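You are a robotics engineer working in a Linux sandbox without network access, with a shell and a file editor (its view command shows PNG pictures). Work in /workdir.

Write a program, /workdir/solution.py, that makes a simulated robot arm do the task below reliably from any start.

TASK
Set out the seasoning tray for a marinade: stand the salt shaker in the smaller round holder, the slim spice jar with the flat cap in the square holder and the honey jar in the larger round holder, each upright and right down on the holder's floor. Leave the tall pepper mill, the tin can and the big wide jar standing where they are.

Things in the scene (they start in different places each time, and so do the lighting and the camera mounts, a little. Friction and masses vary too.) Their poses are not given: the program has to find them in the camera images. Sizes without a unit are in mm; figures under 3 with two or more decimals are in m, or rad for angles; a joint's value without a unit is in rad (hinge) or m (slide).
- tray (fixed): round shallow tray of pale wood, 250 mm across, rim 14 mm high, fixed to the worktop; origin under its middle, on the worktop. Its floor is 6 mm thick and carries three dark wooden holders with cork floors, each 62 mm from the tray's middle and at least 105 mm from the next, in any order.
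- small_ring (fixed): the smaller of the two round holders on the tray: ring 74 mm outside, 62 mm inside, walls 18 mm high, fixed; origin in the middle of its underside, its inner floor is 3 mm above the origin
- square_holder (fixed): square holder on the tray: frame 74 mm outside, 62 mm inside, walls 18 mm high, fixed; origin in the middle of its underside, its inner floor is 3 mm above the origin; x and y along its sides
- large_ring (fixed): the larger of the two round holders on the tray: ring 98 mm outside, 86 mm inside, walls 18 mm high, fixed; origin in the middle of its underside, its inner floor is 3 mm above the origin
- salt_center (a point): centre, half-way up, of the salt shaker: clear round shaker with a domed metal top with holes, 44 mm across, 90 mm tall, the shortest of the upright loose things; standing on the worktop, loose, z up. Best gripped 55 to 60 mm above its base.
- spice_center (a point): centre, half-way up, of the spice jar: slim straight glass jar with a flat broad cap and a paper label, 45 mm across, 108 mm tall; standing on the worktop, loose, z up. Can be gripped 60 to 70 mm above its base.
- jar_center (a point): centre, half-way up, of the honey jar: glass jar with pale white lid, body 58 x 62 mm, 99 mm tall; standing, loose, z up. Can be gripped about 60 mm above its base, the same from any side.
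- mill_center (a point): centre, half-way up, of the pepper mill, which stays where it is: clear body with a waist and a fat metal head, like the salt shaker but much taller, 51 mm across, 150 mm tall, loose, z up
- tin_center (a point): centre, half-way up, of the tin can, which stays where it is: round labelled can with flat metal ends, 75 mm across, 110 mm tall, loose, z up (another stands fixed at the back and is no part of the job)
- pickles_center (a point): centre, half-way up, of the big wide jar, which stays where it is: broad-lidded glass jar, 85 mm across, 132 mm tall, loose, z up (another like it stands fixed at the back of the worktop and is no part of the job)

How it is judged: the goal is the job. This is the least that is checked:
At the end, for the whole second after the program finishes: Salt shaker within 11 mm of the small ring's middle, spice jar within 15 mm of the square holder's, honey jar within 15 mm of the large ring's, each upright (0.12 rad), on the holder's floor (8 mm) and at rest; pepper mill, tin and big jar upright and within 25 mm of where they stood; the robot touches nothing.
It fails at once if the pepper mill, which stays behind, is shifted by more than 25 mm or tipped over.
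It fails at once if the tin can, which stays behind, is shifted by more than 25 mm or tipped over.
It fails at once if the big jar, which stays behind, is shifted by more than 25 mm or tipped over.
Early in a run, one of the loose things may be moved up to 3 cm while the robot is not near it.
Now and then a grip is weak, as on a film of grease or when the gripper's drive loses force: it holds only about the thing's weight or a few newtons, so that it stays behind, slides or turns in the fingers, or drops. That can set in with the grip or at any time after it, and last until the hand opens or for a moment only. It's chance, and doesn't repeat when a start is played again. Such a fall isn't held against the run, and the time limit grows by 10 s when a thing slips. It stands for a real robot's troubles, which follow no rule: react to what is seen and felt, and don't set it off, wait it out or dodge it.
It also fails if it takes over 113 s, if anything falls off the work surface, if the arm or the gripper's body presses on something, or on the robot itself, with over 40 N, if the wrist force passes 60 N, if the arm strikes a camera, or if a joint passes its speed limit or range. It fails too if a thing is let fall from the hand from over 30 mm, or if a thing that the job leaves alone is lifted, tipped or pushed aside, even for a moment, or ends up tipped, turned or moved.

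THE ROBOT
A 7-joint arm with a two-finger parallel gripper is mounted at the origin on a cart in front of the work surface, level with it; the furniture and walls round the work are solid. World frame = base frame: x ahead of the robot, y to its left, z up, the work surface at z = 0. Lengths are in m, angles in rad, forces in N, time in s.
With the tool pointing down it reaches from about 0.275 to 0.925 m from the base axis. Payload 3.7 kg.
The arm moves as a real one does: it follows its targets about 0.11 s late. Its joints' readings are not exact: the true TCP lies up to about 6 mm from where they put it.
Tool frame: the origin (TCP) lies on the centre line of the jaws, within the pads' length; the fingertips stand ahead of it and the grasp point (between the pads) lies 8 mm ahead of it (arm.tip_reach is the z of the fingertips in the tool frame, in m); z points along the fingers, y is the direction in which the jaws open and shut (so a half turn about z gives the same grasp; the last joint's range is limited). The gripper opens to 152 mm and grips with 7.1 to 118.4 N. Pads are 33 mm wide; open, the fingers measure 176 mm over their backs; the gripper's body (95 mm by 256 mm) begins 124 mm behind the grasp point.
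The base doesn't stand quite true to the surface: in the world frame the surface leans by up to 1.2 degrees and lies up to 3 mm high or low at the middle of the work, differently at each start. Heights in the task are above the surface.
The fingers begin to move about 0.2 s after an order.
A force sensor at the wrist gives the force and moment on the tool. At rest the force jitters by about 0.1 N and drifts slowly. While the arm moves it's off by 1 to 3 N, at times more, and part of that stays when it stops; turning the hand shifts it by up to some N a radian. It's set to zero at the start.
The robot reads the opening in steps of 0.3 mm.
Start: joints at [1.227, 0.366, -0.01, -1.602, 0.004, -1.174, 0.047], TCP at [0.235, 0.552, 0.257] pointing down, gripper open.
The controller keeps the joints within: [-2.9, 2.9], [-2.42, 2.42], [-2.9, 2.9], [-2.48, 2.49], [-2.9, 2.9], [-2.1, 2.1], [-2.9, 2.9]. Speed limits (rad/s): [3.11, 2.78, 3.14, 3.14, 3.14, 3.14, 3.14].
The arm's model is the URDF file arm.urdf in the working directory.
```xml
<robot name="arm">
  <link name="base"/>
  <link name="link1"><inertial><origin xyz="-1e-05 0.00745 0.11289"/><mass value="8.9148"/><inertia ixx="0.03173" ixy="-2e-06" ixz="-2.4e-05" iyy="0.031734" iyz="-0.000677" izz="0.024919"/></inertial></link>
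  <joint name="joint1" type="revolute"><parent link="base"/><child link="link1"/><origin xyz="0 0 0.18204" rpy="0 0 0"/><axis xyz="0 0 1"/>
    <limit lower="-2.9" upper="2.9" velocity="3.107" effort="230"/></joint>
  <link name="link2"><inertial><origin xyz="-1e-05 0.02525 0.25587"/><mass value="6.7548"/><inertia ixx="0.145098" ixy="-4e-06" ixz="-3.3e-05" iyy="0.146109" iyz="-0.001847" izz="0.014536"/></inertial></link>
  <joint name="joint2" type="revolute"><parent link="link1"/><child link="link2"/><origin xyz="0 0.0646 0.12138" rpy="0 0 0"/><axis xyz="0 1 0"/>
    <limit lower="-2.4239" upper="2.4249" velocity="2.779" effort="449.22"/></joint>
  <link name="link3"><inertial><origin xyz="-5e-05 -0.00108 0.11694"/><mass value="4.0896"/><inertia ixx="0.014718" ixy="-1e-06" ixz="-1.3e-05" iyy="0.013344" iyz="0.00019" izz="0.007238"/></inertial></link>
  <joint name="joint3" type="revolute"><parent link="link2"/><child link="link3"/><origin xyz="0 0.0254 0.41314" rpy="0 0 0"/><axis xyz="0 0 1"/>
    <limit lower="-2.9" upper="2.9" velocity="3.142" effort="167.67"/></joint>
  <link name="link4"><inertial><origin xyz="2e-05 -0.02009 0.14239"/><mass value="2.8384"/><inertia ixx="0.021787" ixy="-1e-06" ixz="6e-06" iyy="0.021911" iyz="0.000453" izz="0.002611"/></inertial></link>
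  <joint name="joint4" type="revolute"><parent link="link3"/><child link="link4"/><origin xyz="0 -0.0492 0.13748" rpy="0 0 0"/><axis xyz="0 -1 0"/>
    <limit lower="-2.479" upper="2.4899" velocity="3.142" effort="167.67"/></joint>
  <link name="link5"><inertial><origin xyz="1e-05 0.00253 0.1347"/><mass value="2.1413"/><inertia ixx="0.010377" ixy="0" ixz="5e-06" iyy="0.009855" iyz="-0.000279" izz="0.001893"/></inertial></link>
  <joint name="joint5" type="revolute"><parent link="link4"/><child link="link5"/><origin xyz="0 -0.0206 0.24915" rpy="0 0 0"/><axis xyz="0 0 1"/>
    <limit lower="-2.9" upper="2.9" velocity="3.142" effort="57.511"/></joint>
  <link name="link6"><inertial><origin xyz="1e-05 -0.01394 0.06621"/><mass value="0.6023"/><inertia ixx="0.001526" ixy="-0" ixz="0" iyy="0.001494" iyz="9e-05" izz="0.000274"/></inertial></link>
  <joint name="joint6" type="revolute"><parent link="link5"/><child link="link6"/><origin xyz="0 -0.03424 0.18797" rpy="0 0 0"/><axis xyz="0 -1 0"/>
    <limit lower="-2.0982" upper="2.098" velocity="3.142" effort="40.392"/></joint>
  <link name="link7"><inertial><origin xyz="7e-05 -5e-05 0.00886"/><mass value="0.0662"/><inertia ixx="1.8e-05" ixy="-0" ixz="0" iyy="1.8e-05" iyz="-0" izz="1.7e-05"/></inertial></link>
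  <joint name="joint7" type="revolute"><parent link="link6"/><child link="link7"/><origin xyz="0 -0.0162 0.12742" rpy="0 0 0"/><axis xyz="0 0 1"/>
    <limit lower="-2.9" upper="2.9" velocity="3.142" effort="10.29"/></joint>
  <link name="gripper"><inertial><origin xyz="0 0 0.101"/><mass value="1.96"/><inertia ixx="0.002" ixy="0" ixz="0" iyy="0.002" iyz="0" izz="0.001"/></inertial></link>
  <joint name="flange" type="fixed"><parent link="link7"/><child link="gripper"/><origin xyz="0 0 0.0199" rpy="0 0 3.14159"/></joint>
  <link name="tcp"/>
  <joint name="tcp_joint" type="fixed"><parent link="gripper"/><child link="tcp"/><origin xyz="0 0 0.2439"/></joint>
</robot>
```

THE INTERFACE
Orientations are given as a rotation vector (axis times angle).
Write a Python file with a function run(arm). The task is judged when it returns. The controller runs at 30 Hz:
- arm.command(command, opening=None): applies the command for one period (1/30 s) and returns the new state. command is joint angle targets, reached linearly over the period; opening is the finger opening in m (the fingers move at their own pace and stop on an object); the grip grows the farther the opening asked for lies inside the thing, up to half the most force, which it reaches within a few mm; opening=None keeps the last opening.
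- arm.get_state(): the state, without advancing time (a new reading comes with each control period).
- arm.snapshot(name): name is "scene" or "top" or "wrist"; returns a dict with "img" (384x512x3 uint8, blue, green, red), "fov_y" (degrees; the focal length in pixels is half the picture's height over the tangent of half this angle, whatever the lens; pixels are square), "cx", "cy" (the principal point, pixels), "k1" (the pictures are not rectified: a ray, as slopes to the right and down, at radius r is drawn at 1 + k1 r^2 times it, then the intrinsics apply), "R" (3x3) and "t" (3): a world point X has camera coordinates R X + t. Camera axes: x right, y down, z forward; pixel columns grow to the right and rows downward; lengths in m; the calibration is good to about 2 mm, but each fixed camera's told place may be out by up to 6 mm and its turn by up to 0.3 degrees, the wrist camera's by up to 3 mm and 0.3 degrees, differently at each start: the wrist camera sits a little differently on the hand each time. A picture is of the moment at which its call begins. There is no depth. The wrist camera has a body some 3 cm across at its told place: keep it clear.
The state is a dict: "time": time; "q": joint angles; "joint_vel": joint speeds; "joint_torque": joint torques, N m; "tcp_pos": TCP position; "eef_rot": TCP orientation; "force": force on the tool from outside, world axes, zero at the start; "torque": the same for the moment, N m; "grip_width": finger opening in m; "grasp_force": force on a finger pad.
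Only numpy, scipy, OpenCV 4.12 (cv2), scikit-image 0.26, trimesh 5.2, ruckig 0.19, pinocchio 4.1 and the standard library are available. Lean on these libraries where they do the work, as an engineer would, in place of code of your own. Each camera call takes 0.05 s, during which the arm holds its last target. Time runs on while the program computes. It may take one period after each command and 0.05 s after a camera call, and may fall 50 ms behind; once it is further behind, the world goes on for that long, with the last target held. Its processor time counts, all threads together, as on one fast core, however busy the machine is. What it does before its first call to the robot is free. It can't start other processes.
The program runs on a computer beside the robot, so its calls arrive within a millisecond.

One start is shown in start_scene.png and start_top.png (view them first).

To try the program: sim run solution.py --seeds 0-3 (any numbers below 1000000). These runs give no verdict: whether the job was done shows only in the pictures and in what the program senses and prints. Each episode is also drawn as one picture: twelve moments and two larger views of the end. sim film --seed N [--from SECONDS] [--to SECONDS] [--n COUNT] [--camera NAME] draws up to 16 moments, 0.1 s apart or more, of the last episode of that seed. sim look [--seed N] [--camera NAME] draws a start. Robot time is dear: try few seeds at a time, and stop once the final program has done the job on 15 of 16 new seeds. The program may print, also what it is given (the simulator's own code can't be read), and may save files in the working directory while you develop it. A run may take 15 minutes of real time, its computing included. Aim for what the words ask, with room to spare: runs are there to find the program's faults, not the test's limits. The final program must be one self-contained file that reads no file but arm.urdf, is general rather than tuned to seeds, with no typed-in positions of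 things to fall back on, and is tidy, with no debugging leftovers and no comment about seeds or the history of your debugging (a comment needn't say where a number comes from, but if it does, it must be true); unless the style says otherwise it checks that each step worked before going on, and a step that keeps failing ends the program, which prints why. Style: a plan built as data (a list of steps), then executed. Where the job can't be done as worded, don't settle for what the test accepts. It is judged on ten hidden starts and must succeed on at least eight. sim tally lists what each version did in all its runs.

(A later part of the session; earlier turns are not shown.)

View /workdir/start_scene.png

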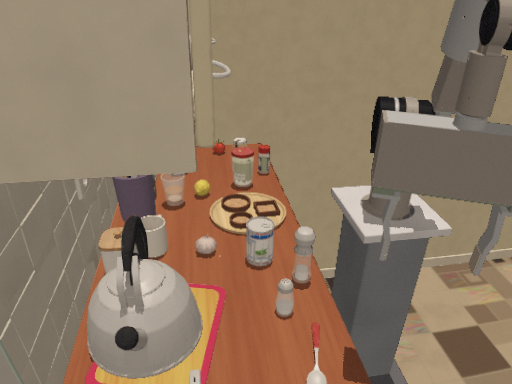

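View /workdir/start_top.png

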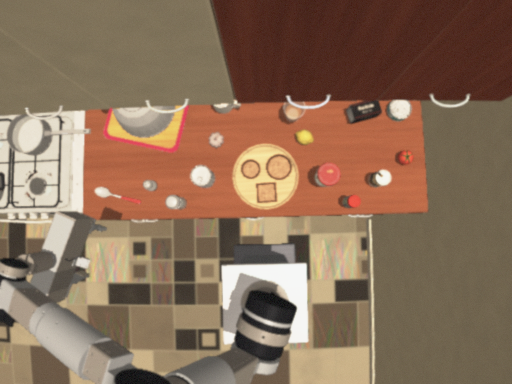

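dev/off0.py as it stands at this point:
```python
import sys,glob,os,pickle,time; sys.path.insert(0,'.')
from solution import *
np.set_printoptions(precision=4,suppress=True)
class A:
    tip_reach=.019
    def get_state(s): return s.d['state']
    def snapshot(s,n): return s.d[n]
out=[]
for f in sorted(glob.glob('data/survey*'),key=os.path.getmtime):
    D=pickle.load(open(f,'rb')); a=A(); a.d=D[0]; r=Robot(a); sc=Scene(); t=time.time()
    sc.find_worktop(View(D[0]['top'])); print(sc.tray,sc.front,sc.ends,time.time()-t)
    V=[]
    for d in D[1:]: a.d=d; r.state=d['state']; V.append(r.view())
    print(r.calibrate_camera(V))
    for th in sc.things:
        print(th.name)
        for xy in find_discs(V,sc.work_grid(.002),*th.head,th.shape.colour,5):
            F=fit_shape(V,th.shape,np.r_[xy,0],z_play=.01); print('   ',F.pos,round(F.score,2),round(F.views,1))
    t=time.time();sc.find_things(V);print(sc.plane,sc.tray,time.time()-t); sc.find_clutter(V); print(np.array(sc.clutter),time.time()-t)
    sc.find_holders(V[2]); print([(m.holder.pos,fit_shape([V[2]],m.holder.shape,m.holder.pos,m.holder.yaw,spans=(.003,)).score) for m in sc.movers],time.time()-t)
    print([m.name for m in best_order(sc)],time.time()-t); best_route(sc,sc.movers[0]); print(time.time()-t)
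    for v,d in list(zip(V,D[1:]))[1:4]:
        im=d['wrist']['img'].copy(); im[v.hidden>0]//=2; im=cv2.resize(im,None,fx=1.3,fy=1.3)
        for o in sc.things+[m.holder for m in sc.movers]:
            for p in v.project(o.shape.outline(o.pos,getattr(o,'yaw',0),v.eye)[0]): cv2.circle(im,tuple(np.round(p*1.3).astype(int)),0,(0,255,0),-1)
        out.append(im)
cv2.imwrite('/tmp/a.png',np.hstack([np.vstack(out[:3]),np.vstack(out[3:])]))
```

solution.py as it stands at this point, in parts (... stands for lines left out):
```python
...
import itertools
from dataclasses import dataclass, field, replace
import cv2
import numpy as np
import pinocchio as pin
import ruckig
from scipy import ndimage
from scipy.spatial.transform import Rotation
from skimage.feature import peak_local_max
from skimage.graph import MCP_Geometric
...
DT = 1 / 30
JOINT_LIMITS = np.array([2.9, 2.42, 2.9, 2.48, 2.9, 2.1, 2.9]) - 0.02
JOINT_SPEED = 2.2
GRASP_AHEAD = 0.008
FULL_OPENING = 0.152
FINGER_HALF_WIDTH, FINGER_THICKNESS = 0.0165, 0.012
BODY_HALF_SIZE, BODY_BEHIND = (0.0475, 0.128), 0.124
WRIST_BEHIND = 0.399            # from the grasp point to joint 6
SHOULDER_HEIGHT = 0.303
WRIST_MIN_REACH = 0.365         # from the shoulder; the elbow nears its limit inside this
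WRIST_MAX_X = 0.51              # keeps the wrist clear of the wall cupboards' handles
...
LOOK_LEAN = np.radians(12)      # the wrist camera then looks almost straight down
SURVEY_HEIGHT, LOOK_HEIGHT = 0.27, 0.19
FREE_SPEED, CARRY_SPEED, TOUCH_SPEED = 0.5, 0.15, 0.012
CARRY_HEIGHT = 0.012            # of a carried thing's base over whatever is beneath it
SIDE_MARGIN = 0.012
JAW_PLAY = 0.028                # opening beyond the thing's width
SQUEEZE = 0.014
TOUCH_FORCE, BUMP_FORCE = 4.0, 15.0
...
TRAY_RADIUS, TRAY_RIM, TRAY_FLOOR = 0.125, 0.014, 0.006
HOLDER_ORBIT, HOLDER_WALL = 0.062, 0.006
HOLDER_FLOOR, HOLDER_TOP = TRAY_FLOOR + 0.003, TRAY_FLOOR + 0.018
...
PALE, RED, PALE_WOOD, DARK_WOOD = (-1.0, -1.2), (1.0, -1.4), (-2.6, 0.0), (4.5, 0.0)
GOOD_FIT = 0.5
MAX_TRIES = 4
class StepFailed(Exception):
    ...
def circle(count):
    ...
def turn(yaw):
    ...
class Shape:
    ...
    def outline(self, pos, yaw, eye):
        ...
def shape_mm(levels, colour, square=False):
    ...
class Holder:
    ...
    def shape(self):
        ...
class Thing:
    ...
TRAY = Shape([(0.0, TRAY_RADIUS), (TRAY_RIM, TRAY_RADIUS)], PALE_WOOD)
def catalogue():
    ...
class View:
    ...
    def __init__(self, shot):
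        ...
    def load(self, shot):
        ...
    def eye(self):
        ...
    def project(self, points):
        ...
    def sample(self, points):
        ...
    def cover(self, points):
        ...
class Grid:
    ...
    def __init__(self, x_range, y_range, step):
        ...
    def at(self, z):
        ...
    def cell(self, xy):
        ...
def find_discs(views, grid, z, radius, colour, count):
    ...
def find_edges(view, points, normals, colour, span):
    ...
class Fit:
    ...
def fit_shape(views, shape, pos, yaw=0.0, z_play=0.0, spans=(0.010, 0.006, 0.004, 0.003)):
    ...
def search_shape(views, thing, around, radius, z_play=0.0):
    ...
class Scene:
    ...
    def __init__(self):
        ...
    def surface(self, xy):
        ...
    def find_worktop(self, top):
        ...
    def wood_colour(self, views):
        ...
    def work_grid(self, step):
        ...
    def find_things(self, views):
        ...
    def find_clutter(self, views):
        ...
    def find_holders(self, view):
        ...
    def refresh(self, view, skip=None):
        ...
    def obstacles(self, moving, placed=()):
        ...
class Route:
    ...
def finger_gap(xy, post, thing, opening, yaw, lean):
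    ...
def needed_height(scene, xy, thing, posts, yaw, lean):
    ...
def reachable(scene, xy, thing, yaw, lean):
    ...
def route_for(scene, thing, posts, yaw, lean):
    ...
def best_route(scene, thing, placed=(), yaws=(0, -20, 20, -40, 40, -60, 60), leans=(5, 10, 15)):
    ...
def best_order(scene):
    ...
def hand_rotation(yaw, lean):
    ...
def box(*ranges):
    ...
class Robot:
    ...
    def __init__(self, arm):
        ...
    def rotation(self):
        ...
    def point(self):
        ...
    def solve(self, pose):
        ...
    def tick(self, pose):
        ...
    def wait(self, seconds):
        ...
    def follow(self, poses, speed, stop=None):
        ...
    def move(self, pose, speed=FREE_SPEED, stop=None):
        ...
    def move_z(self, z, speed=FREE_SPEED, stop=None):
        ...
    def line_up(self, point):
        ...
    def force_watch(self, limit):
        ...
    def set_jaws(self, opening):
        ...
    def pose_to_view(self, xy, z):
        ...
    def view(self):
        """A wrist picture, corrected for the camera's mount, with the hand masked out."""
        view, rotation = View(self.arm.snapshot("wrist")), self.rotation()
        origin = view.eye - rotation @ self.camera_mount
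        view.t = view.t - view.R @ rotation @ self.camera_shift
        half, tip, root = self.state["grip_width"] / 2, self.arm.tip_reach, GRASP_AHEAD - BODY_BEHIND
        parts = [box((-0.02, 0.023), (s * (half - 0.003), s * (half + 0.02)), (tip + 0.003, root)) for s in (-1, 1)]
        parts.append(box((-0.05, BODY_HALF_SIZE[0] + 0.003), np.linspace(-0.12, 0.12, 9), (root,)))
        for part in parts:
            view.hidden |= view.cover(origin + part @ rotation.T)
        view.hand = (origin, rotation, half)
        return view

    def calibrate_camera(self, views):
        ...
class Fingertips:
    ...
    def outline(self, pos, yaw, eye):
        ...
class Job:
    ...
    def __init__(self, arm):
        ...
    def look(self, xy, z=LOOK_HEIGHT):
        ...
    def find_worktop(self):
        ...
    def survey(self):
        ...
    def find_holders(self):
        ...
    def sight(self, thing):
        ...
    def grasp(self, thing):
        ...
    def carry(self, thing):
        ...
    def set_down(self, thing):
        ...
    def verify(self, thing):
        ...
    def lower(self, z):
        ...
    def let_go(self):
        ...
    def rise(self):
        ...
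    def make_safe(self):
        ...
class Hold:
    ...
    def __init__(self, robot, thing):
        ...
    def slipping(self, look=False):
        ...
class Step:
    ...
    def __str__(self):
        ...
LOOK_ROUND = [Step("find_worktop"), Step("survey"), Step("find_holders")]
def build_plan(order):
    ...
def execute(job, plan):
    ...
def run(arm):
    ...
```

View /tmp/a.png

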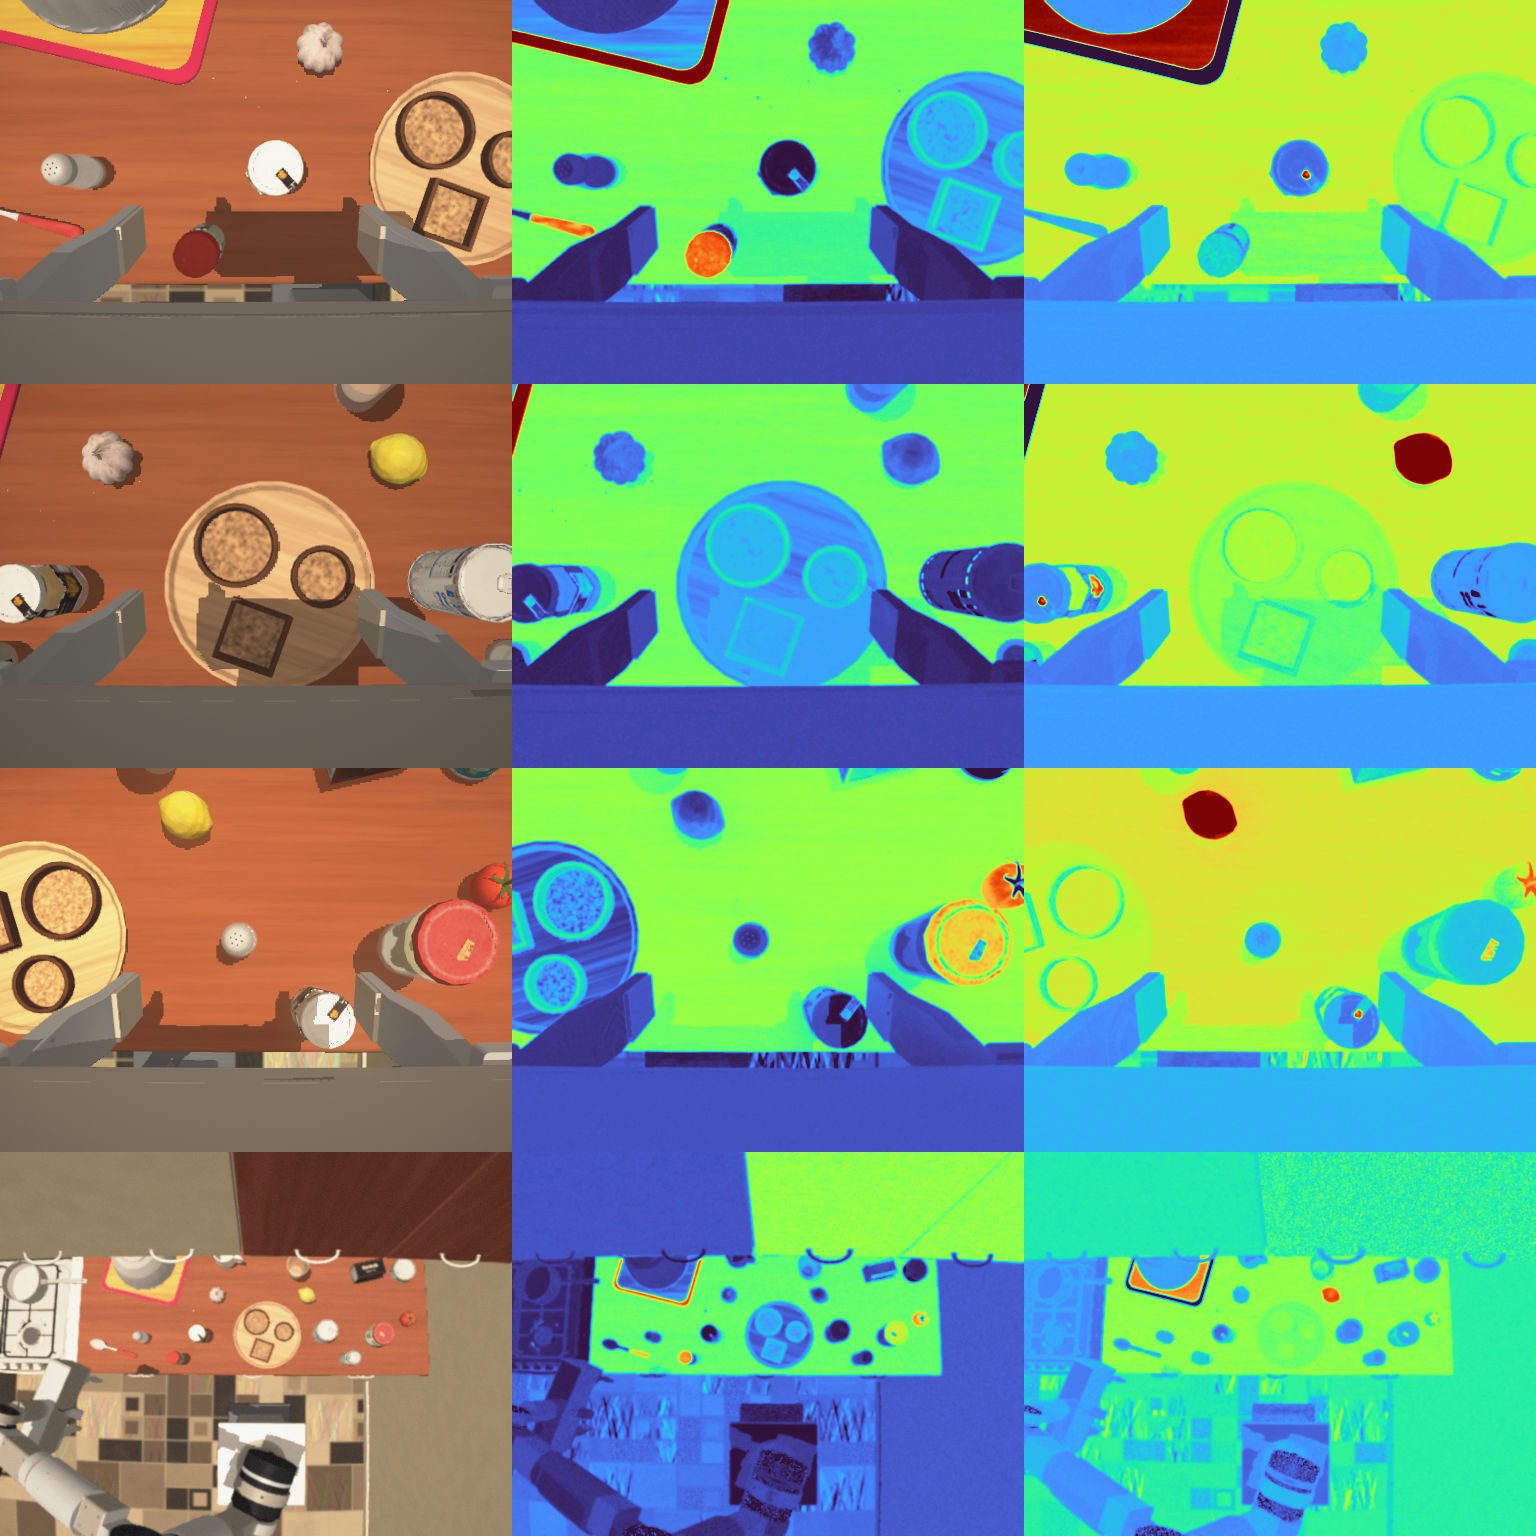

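```bash
cd /workdir; cat > dev/off1.py <<'E'
exec(open('dev/off0.py').read().split('out=[]')[0])
f=sorted(glob.glob('data/survey*'),key=os.path.getmtime)[0]
D=pickle.load(open(f,'rb')); a=A(); a.d=D[0]; r=Robot(a); sc=Scene(); V=[]
for d in D[1:]: a.d=d; r.state=d['state']; V.append(r.view())
r.calibrate_camera(V); out=[]
P={0:(.4656,.4424,.006),1:(.39,.31,.005),2:(.474,.226,.007),3:(.39,-.31,0)}
for v,d in list(zip(V,D[1:])):
    im=d['wrist']['img'].copy(); im[v.hidden>0]//=2; im=cv2.resize(im,None,fx=3,fy=3,interpolation=cv2.INTER_CUBIC)
    for k,p in P.items():
        F=fit_shape([v],sc.things[k].shape,np.array(p)); print(k,F)
        for p in v.project(sc.things[k].shape.outline(F.pos,0,v.eye)[0]): cv2.circle(im,tuple(np.round(p*3+1).astype(int)),1,(0,255,0),-1)
    out.append(im[380:950])
cv2.imwrite('/tmp/a.png',np.vstack([out[0],out[1],out[3]]))
E
python3 dev/off1.py | grep -v "score=0.0,"
```

View /tmp/a.png

```text
0 Fit(pos=array([0.4654, 0.4423, 0.006 ]), yaw=np.float64(-2.9258847936422955e-15), score=0.6154543839408085, views=np.float64(1.0))
2 Fit(pos=array([0.4747, 0.2256, 0.007 ]), yaw=np.float64(1.2220327368102216e-15), score=0.6629718589994743, views=np.float64(0.9))
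0 Fit(pos=array([0.4737, 0.4565, 0.006 ]), yaw=np.float64(1.8296194907393698e-15), score=0.6136441899278843, views=np.float64(1.0))
2 Fit(pos=array([0.4736, 0.2264, 0.007 ]), yaw=np.float64(-1.143871478345052e-15), score=0.7503642465700768, views=np.float64(1.0))
2 Fit(pos=array([0.4731, 0.2231, 0.007 ]), yaw=np.float64(-3.184883367429242e-16), score=0.8483930935754166, views=np.float64(0.3924050632911392))
```

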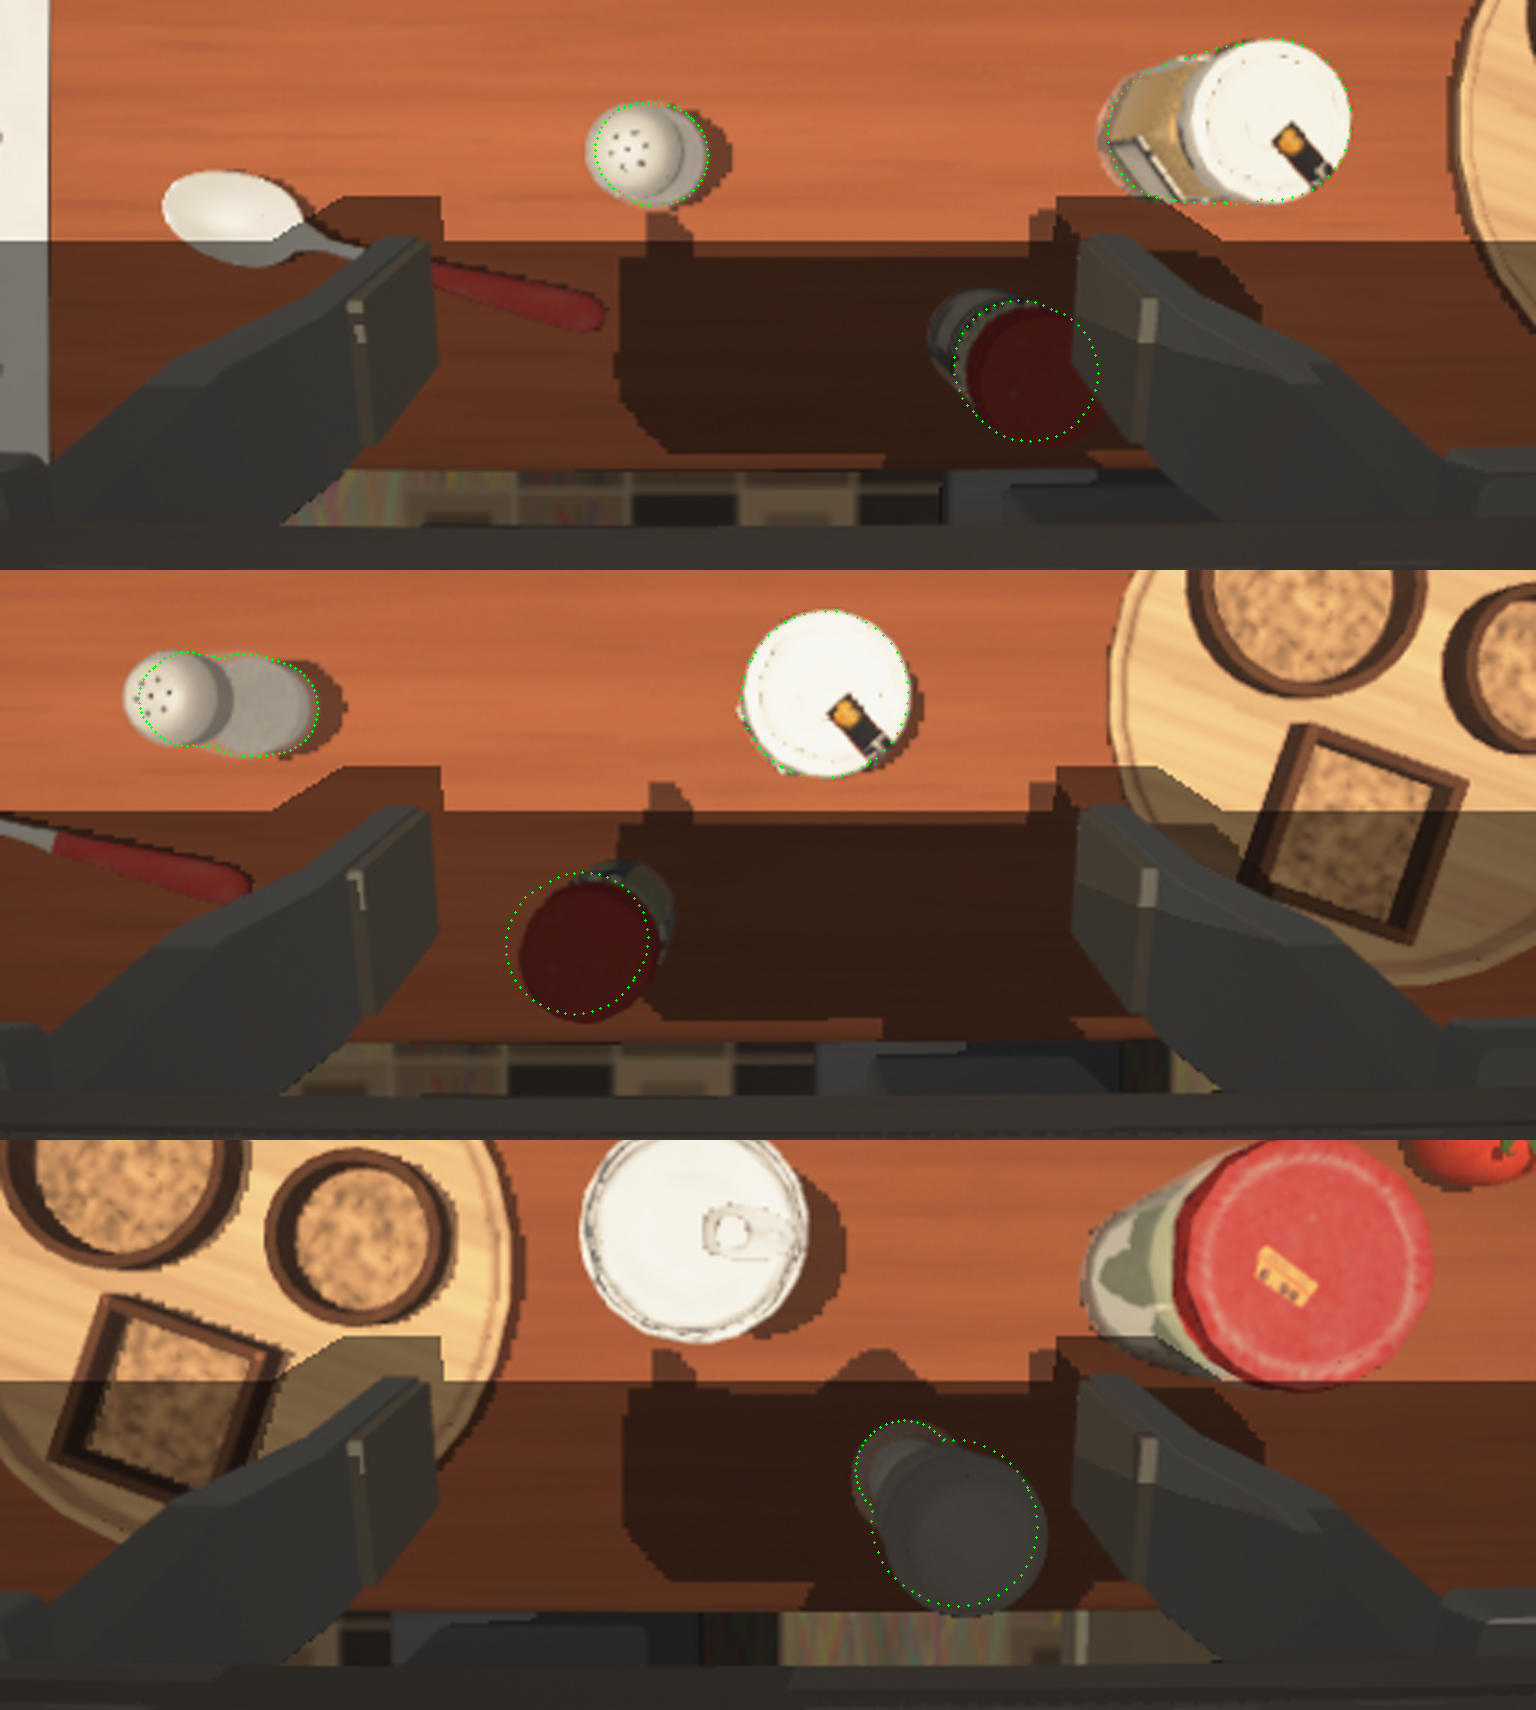

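```bash
cd /workdir; cat > dev/off2.py <<'E'
exec(open('dev/off0.py').read().split('out=[]')[0])
out=[]
for f in sorted(glob.glob('data/survey*'),key=os.path.getmtime):
  D=pickle.load(open(f,'rb')); sc=Scene()
  print([round(d['state']['time'],1) for d in D])
  out.append(np.hstack([cv2.resize(d['top']['img'][150:230,110:230],None,fx=2.1333,fy=2.1333,interpolation=cv2.INTER_CUBIC) for d in D]))
o=[]
for n,d in (('scene',D[0]),('top',D[3]),('top',D[0])):
    s=d['state'];R=Rotation.from_rotvec(s['eef_rot']).as_matrix(); v=View(d[n]); im=cv2.resize(d[n]['img'],None,fx=3,fy=3,interpolation=cv2.INTER_CUBIC)
    for B in (box((-.0475,.0475),(-.128,.128),(-.116,-.22)),box((-.0165,.0165),(-.088,-.076,.076,.088),(.019,))):
      for p in v.project(s['tcp_pos']+B@R.T): cv2.circle(im,tuple(np.round(p*3+1).astype(int)),3,(0,255,0),-1)
    o.append(im)
cv2.imwrite('/tmp/a.png',np.vstack(out+[np.hstack([o[0][250:900,1024:],o[1][300:950,520:1032],o[2][450:1100,:512]])]))
E
python3 dev/off2.py
```

View /tmp/a.png

```text
[0.1, 2.1, 3.3, 4.8, 6.2, 7.4]
[0.1, 2.1, 3.3, 4.8, 6.2, 7.4]
```

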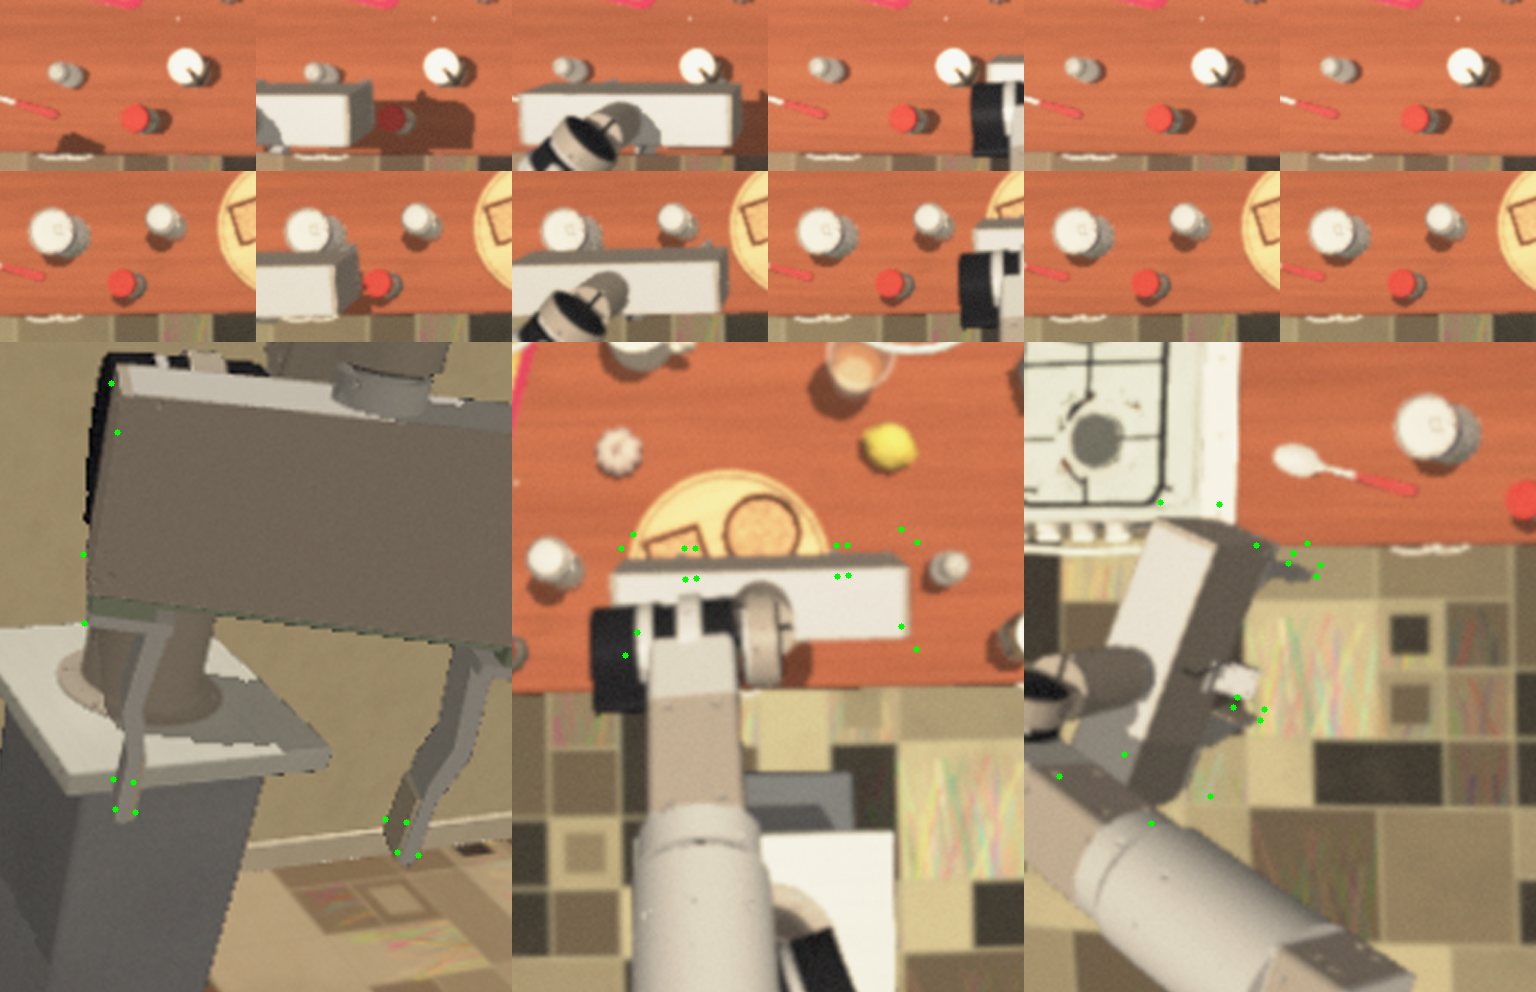

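```bash
cd /workdir; python3 - <<'E'
s=open('solution.py').read()
s=s.replace("""box((-0.05, BODY_HALF_SIZE[0] + 0.003), np.linspace(-0.12, 0.12, 9), (root,))""","""box((-0.05, 0.024), (-0.12, 0.12), (root,))""")
s=s.replace("box((-0.02, 0.023), (s * (half - 0.003), s * (half + 0.02)), (tip + 0.003, root))","box((-0.02, 0.021), (s * (half - 0.003), s * (half + 0.016)), (tip + 0.002, root))")
open('solution.py','w').write(s)
E
cat > dev/off1.py <<'E'
exec(open('dev/off0.py').read().split('out=[]')[0])
out=[]
for f in sorted(glob.glob('data/survey*'),key=os.path.getmtime):
  D=pickle.load(open(f,'rb')); a=A(); a.d=D[0]; r=Robot(a); sc=Scene(); V=[]; sc.find_worktop(View(D[0]['top']))
  for d in D[1:]: a.d=d; r.state=d['state']; V.append(r.view())
  print(r.calibrate_camera(V))
  for th in sc.things:
    Fs=sorted([fit_shape(V,th.shape,np.r_[xy,0],z_play=.01) for xy in find_discs(V,sc.work_grid(.002),*th.head,th.shape.colour,5)],key=lambda F:-F.score*(F.views>.9))
    F=Fs[0]; print(th.name,F.pos,round(F.score,2),round(F.views,1),round(Fs[1].score,2)); row=[]
    for v,d in zip(V,D[1:]):
        c=v.project(F.pos+[0,0,th.height*.6]).astype(int)
        if not 0<c[0]<512: continue
        im=d['wrist']['img'].copy(); im[v.hidden>0]//=2; im=cv2.resize(np.pad(im,((64,64),(64,64),(0,0)))[c[1]:c[1]+128,c[0]:c[0]+128],None,fx=2.3,fy=2.3,interpolation=cv2.INTER_CUBIC)
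        for p in v.project(th.shape.outline(F.pos,0,v.eye)[0]): cv2.circle(im,tuple(np.round((p-c+64.5)*2.3-.5).astype(int)),0,(0,255,0),-1)
        row.append(im)
    out.append(np.hstack((row+[im*0]*3)[:3]))
cv2.imwrite('/tmp/a.png',np.hstack([np.vstack(out[:6]),np.vstack(out[6:])]))
E
python3 dev/off1.py
```

View /tmp/a.png

```text
Fit(pos=array([-0.0016,  0.001 , -0.0006]), yaw=np.float64(-0.009264691682094421), score=0.9858864012779378, views=np.float64(1.0))
salt shaker [0.4656 0.4425 0.005 ] 0.31 2.0 0.14
spice jar [0.387  0.3058 0.0048] 0.93 1.5 0.19
honey jar [0.4737 0.2259 0.007 ] 0.66 2.6 0.42
pepper mill [ 0.3898 -0.3118 -0.0069] 0.48 1.6 0.36
tin can [ 0.483  -0.2268  0.0017] 0.85 2.6 0.34
big jar [ 0.4706 -0.4226 -0.0061] 0.68 2.0 0.11
Fit(pos=array([-0.0011, -0.0014, -0.0007]), yaw=np.float64(-0.004105143844904739), score=0.9821076525035497, views=np.float64(1.0))
salt shaker [ 0.4703 -0.2342  0.0039] 0.79 2.9 0.31
spice jar [0.3818 0.3059 0.0001] 0.96 1.3 0.19
honey jar [ 0.3842 -0.3271 -0.0062] 0.63 1.7 0.44
pepper mill [ 0.4836  0.2354 -0.0024] 0.59 2.6 0.51
tin can [0.4692 0.4211 0.0025] 0.93 1.8 0.37
big jar [ 0.4637 -0.4459 -0.0031] 0.65 2.0 0.11
```

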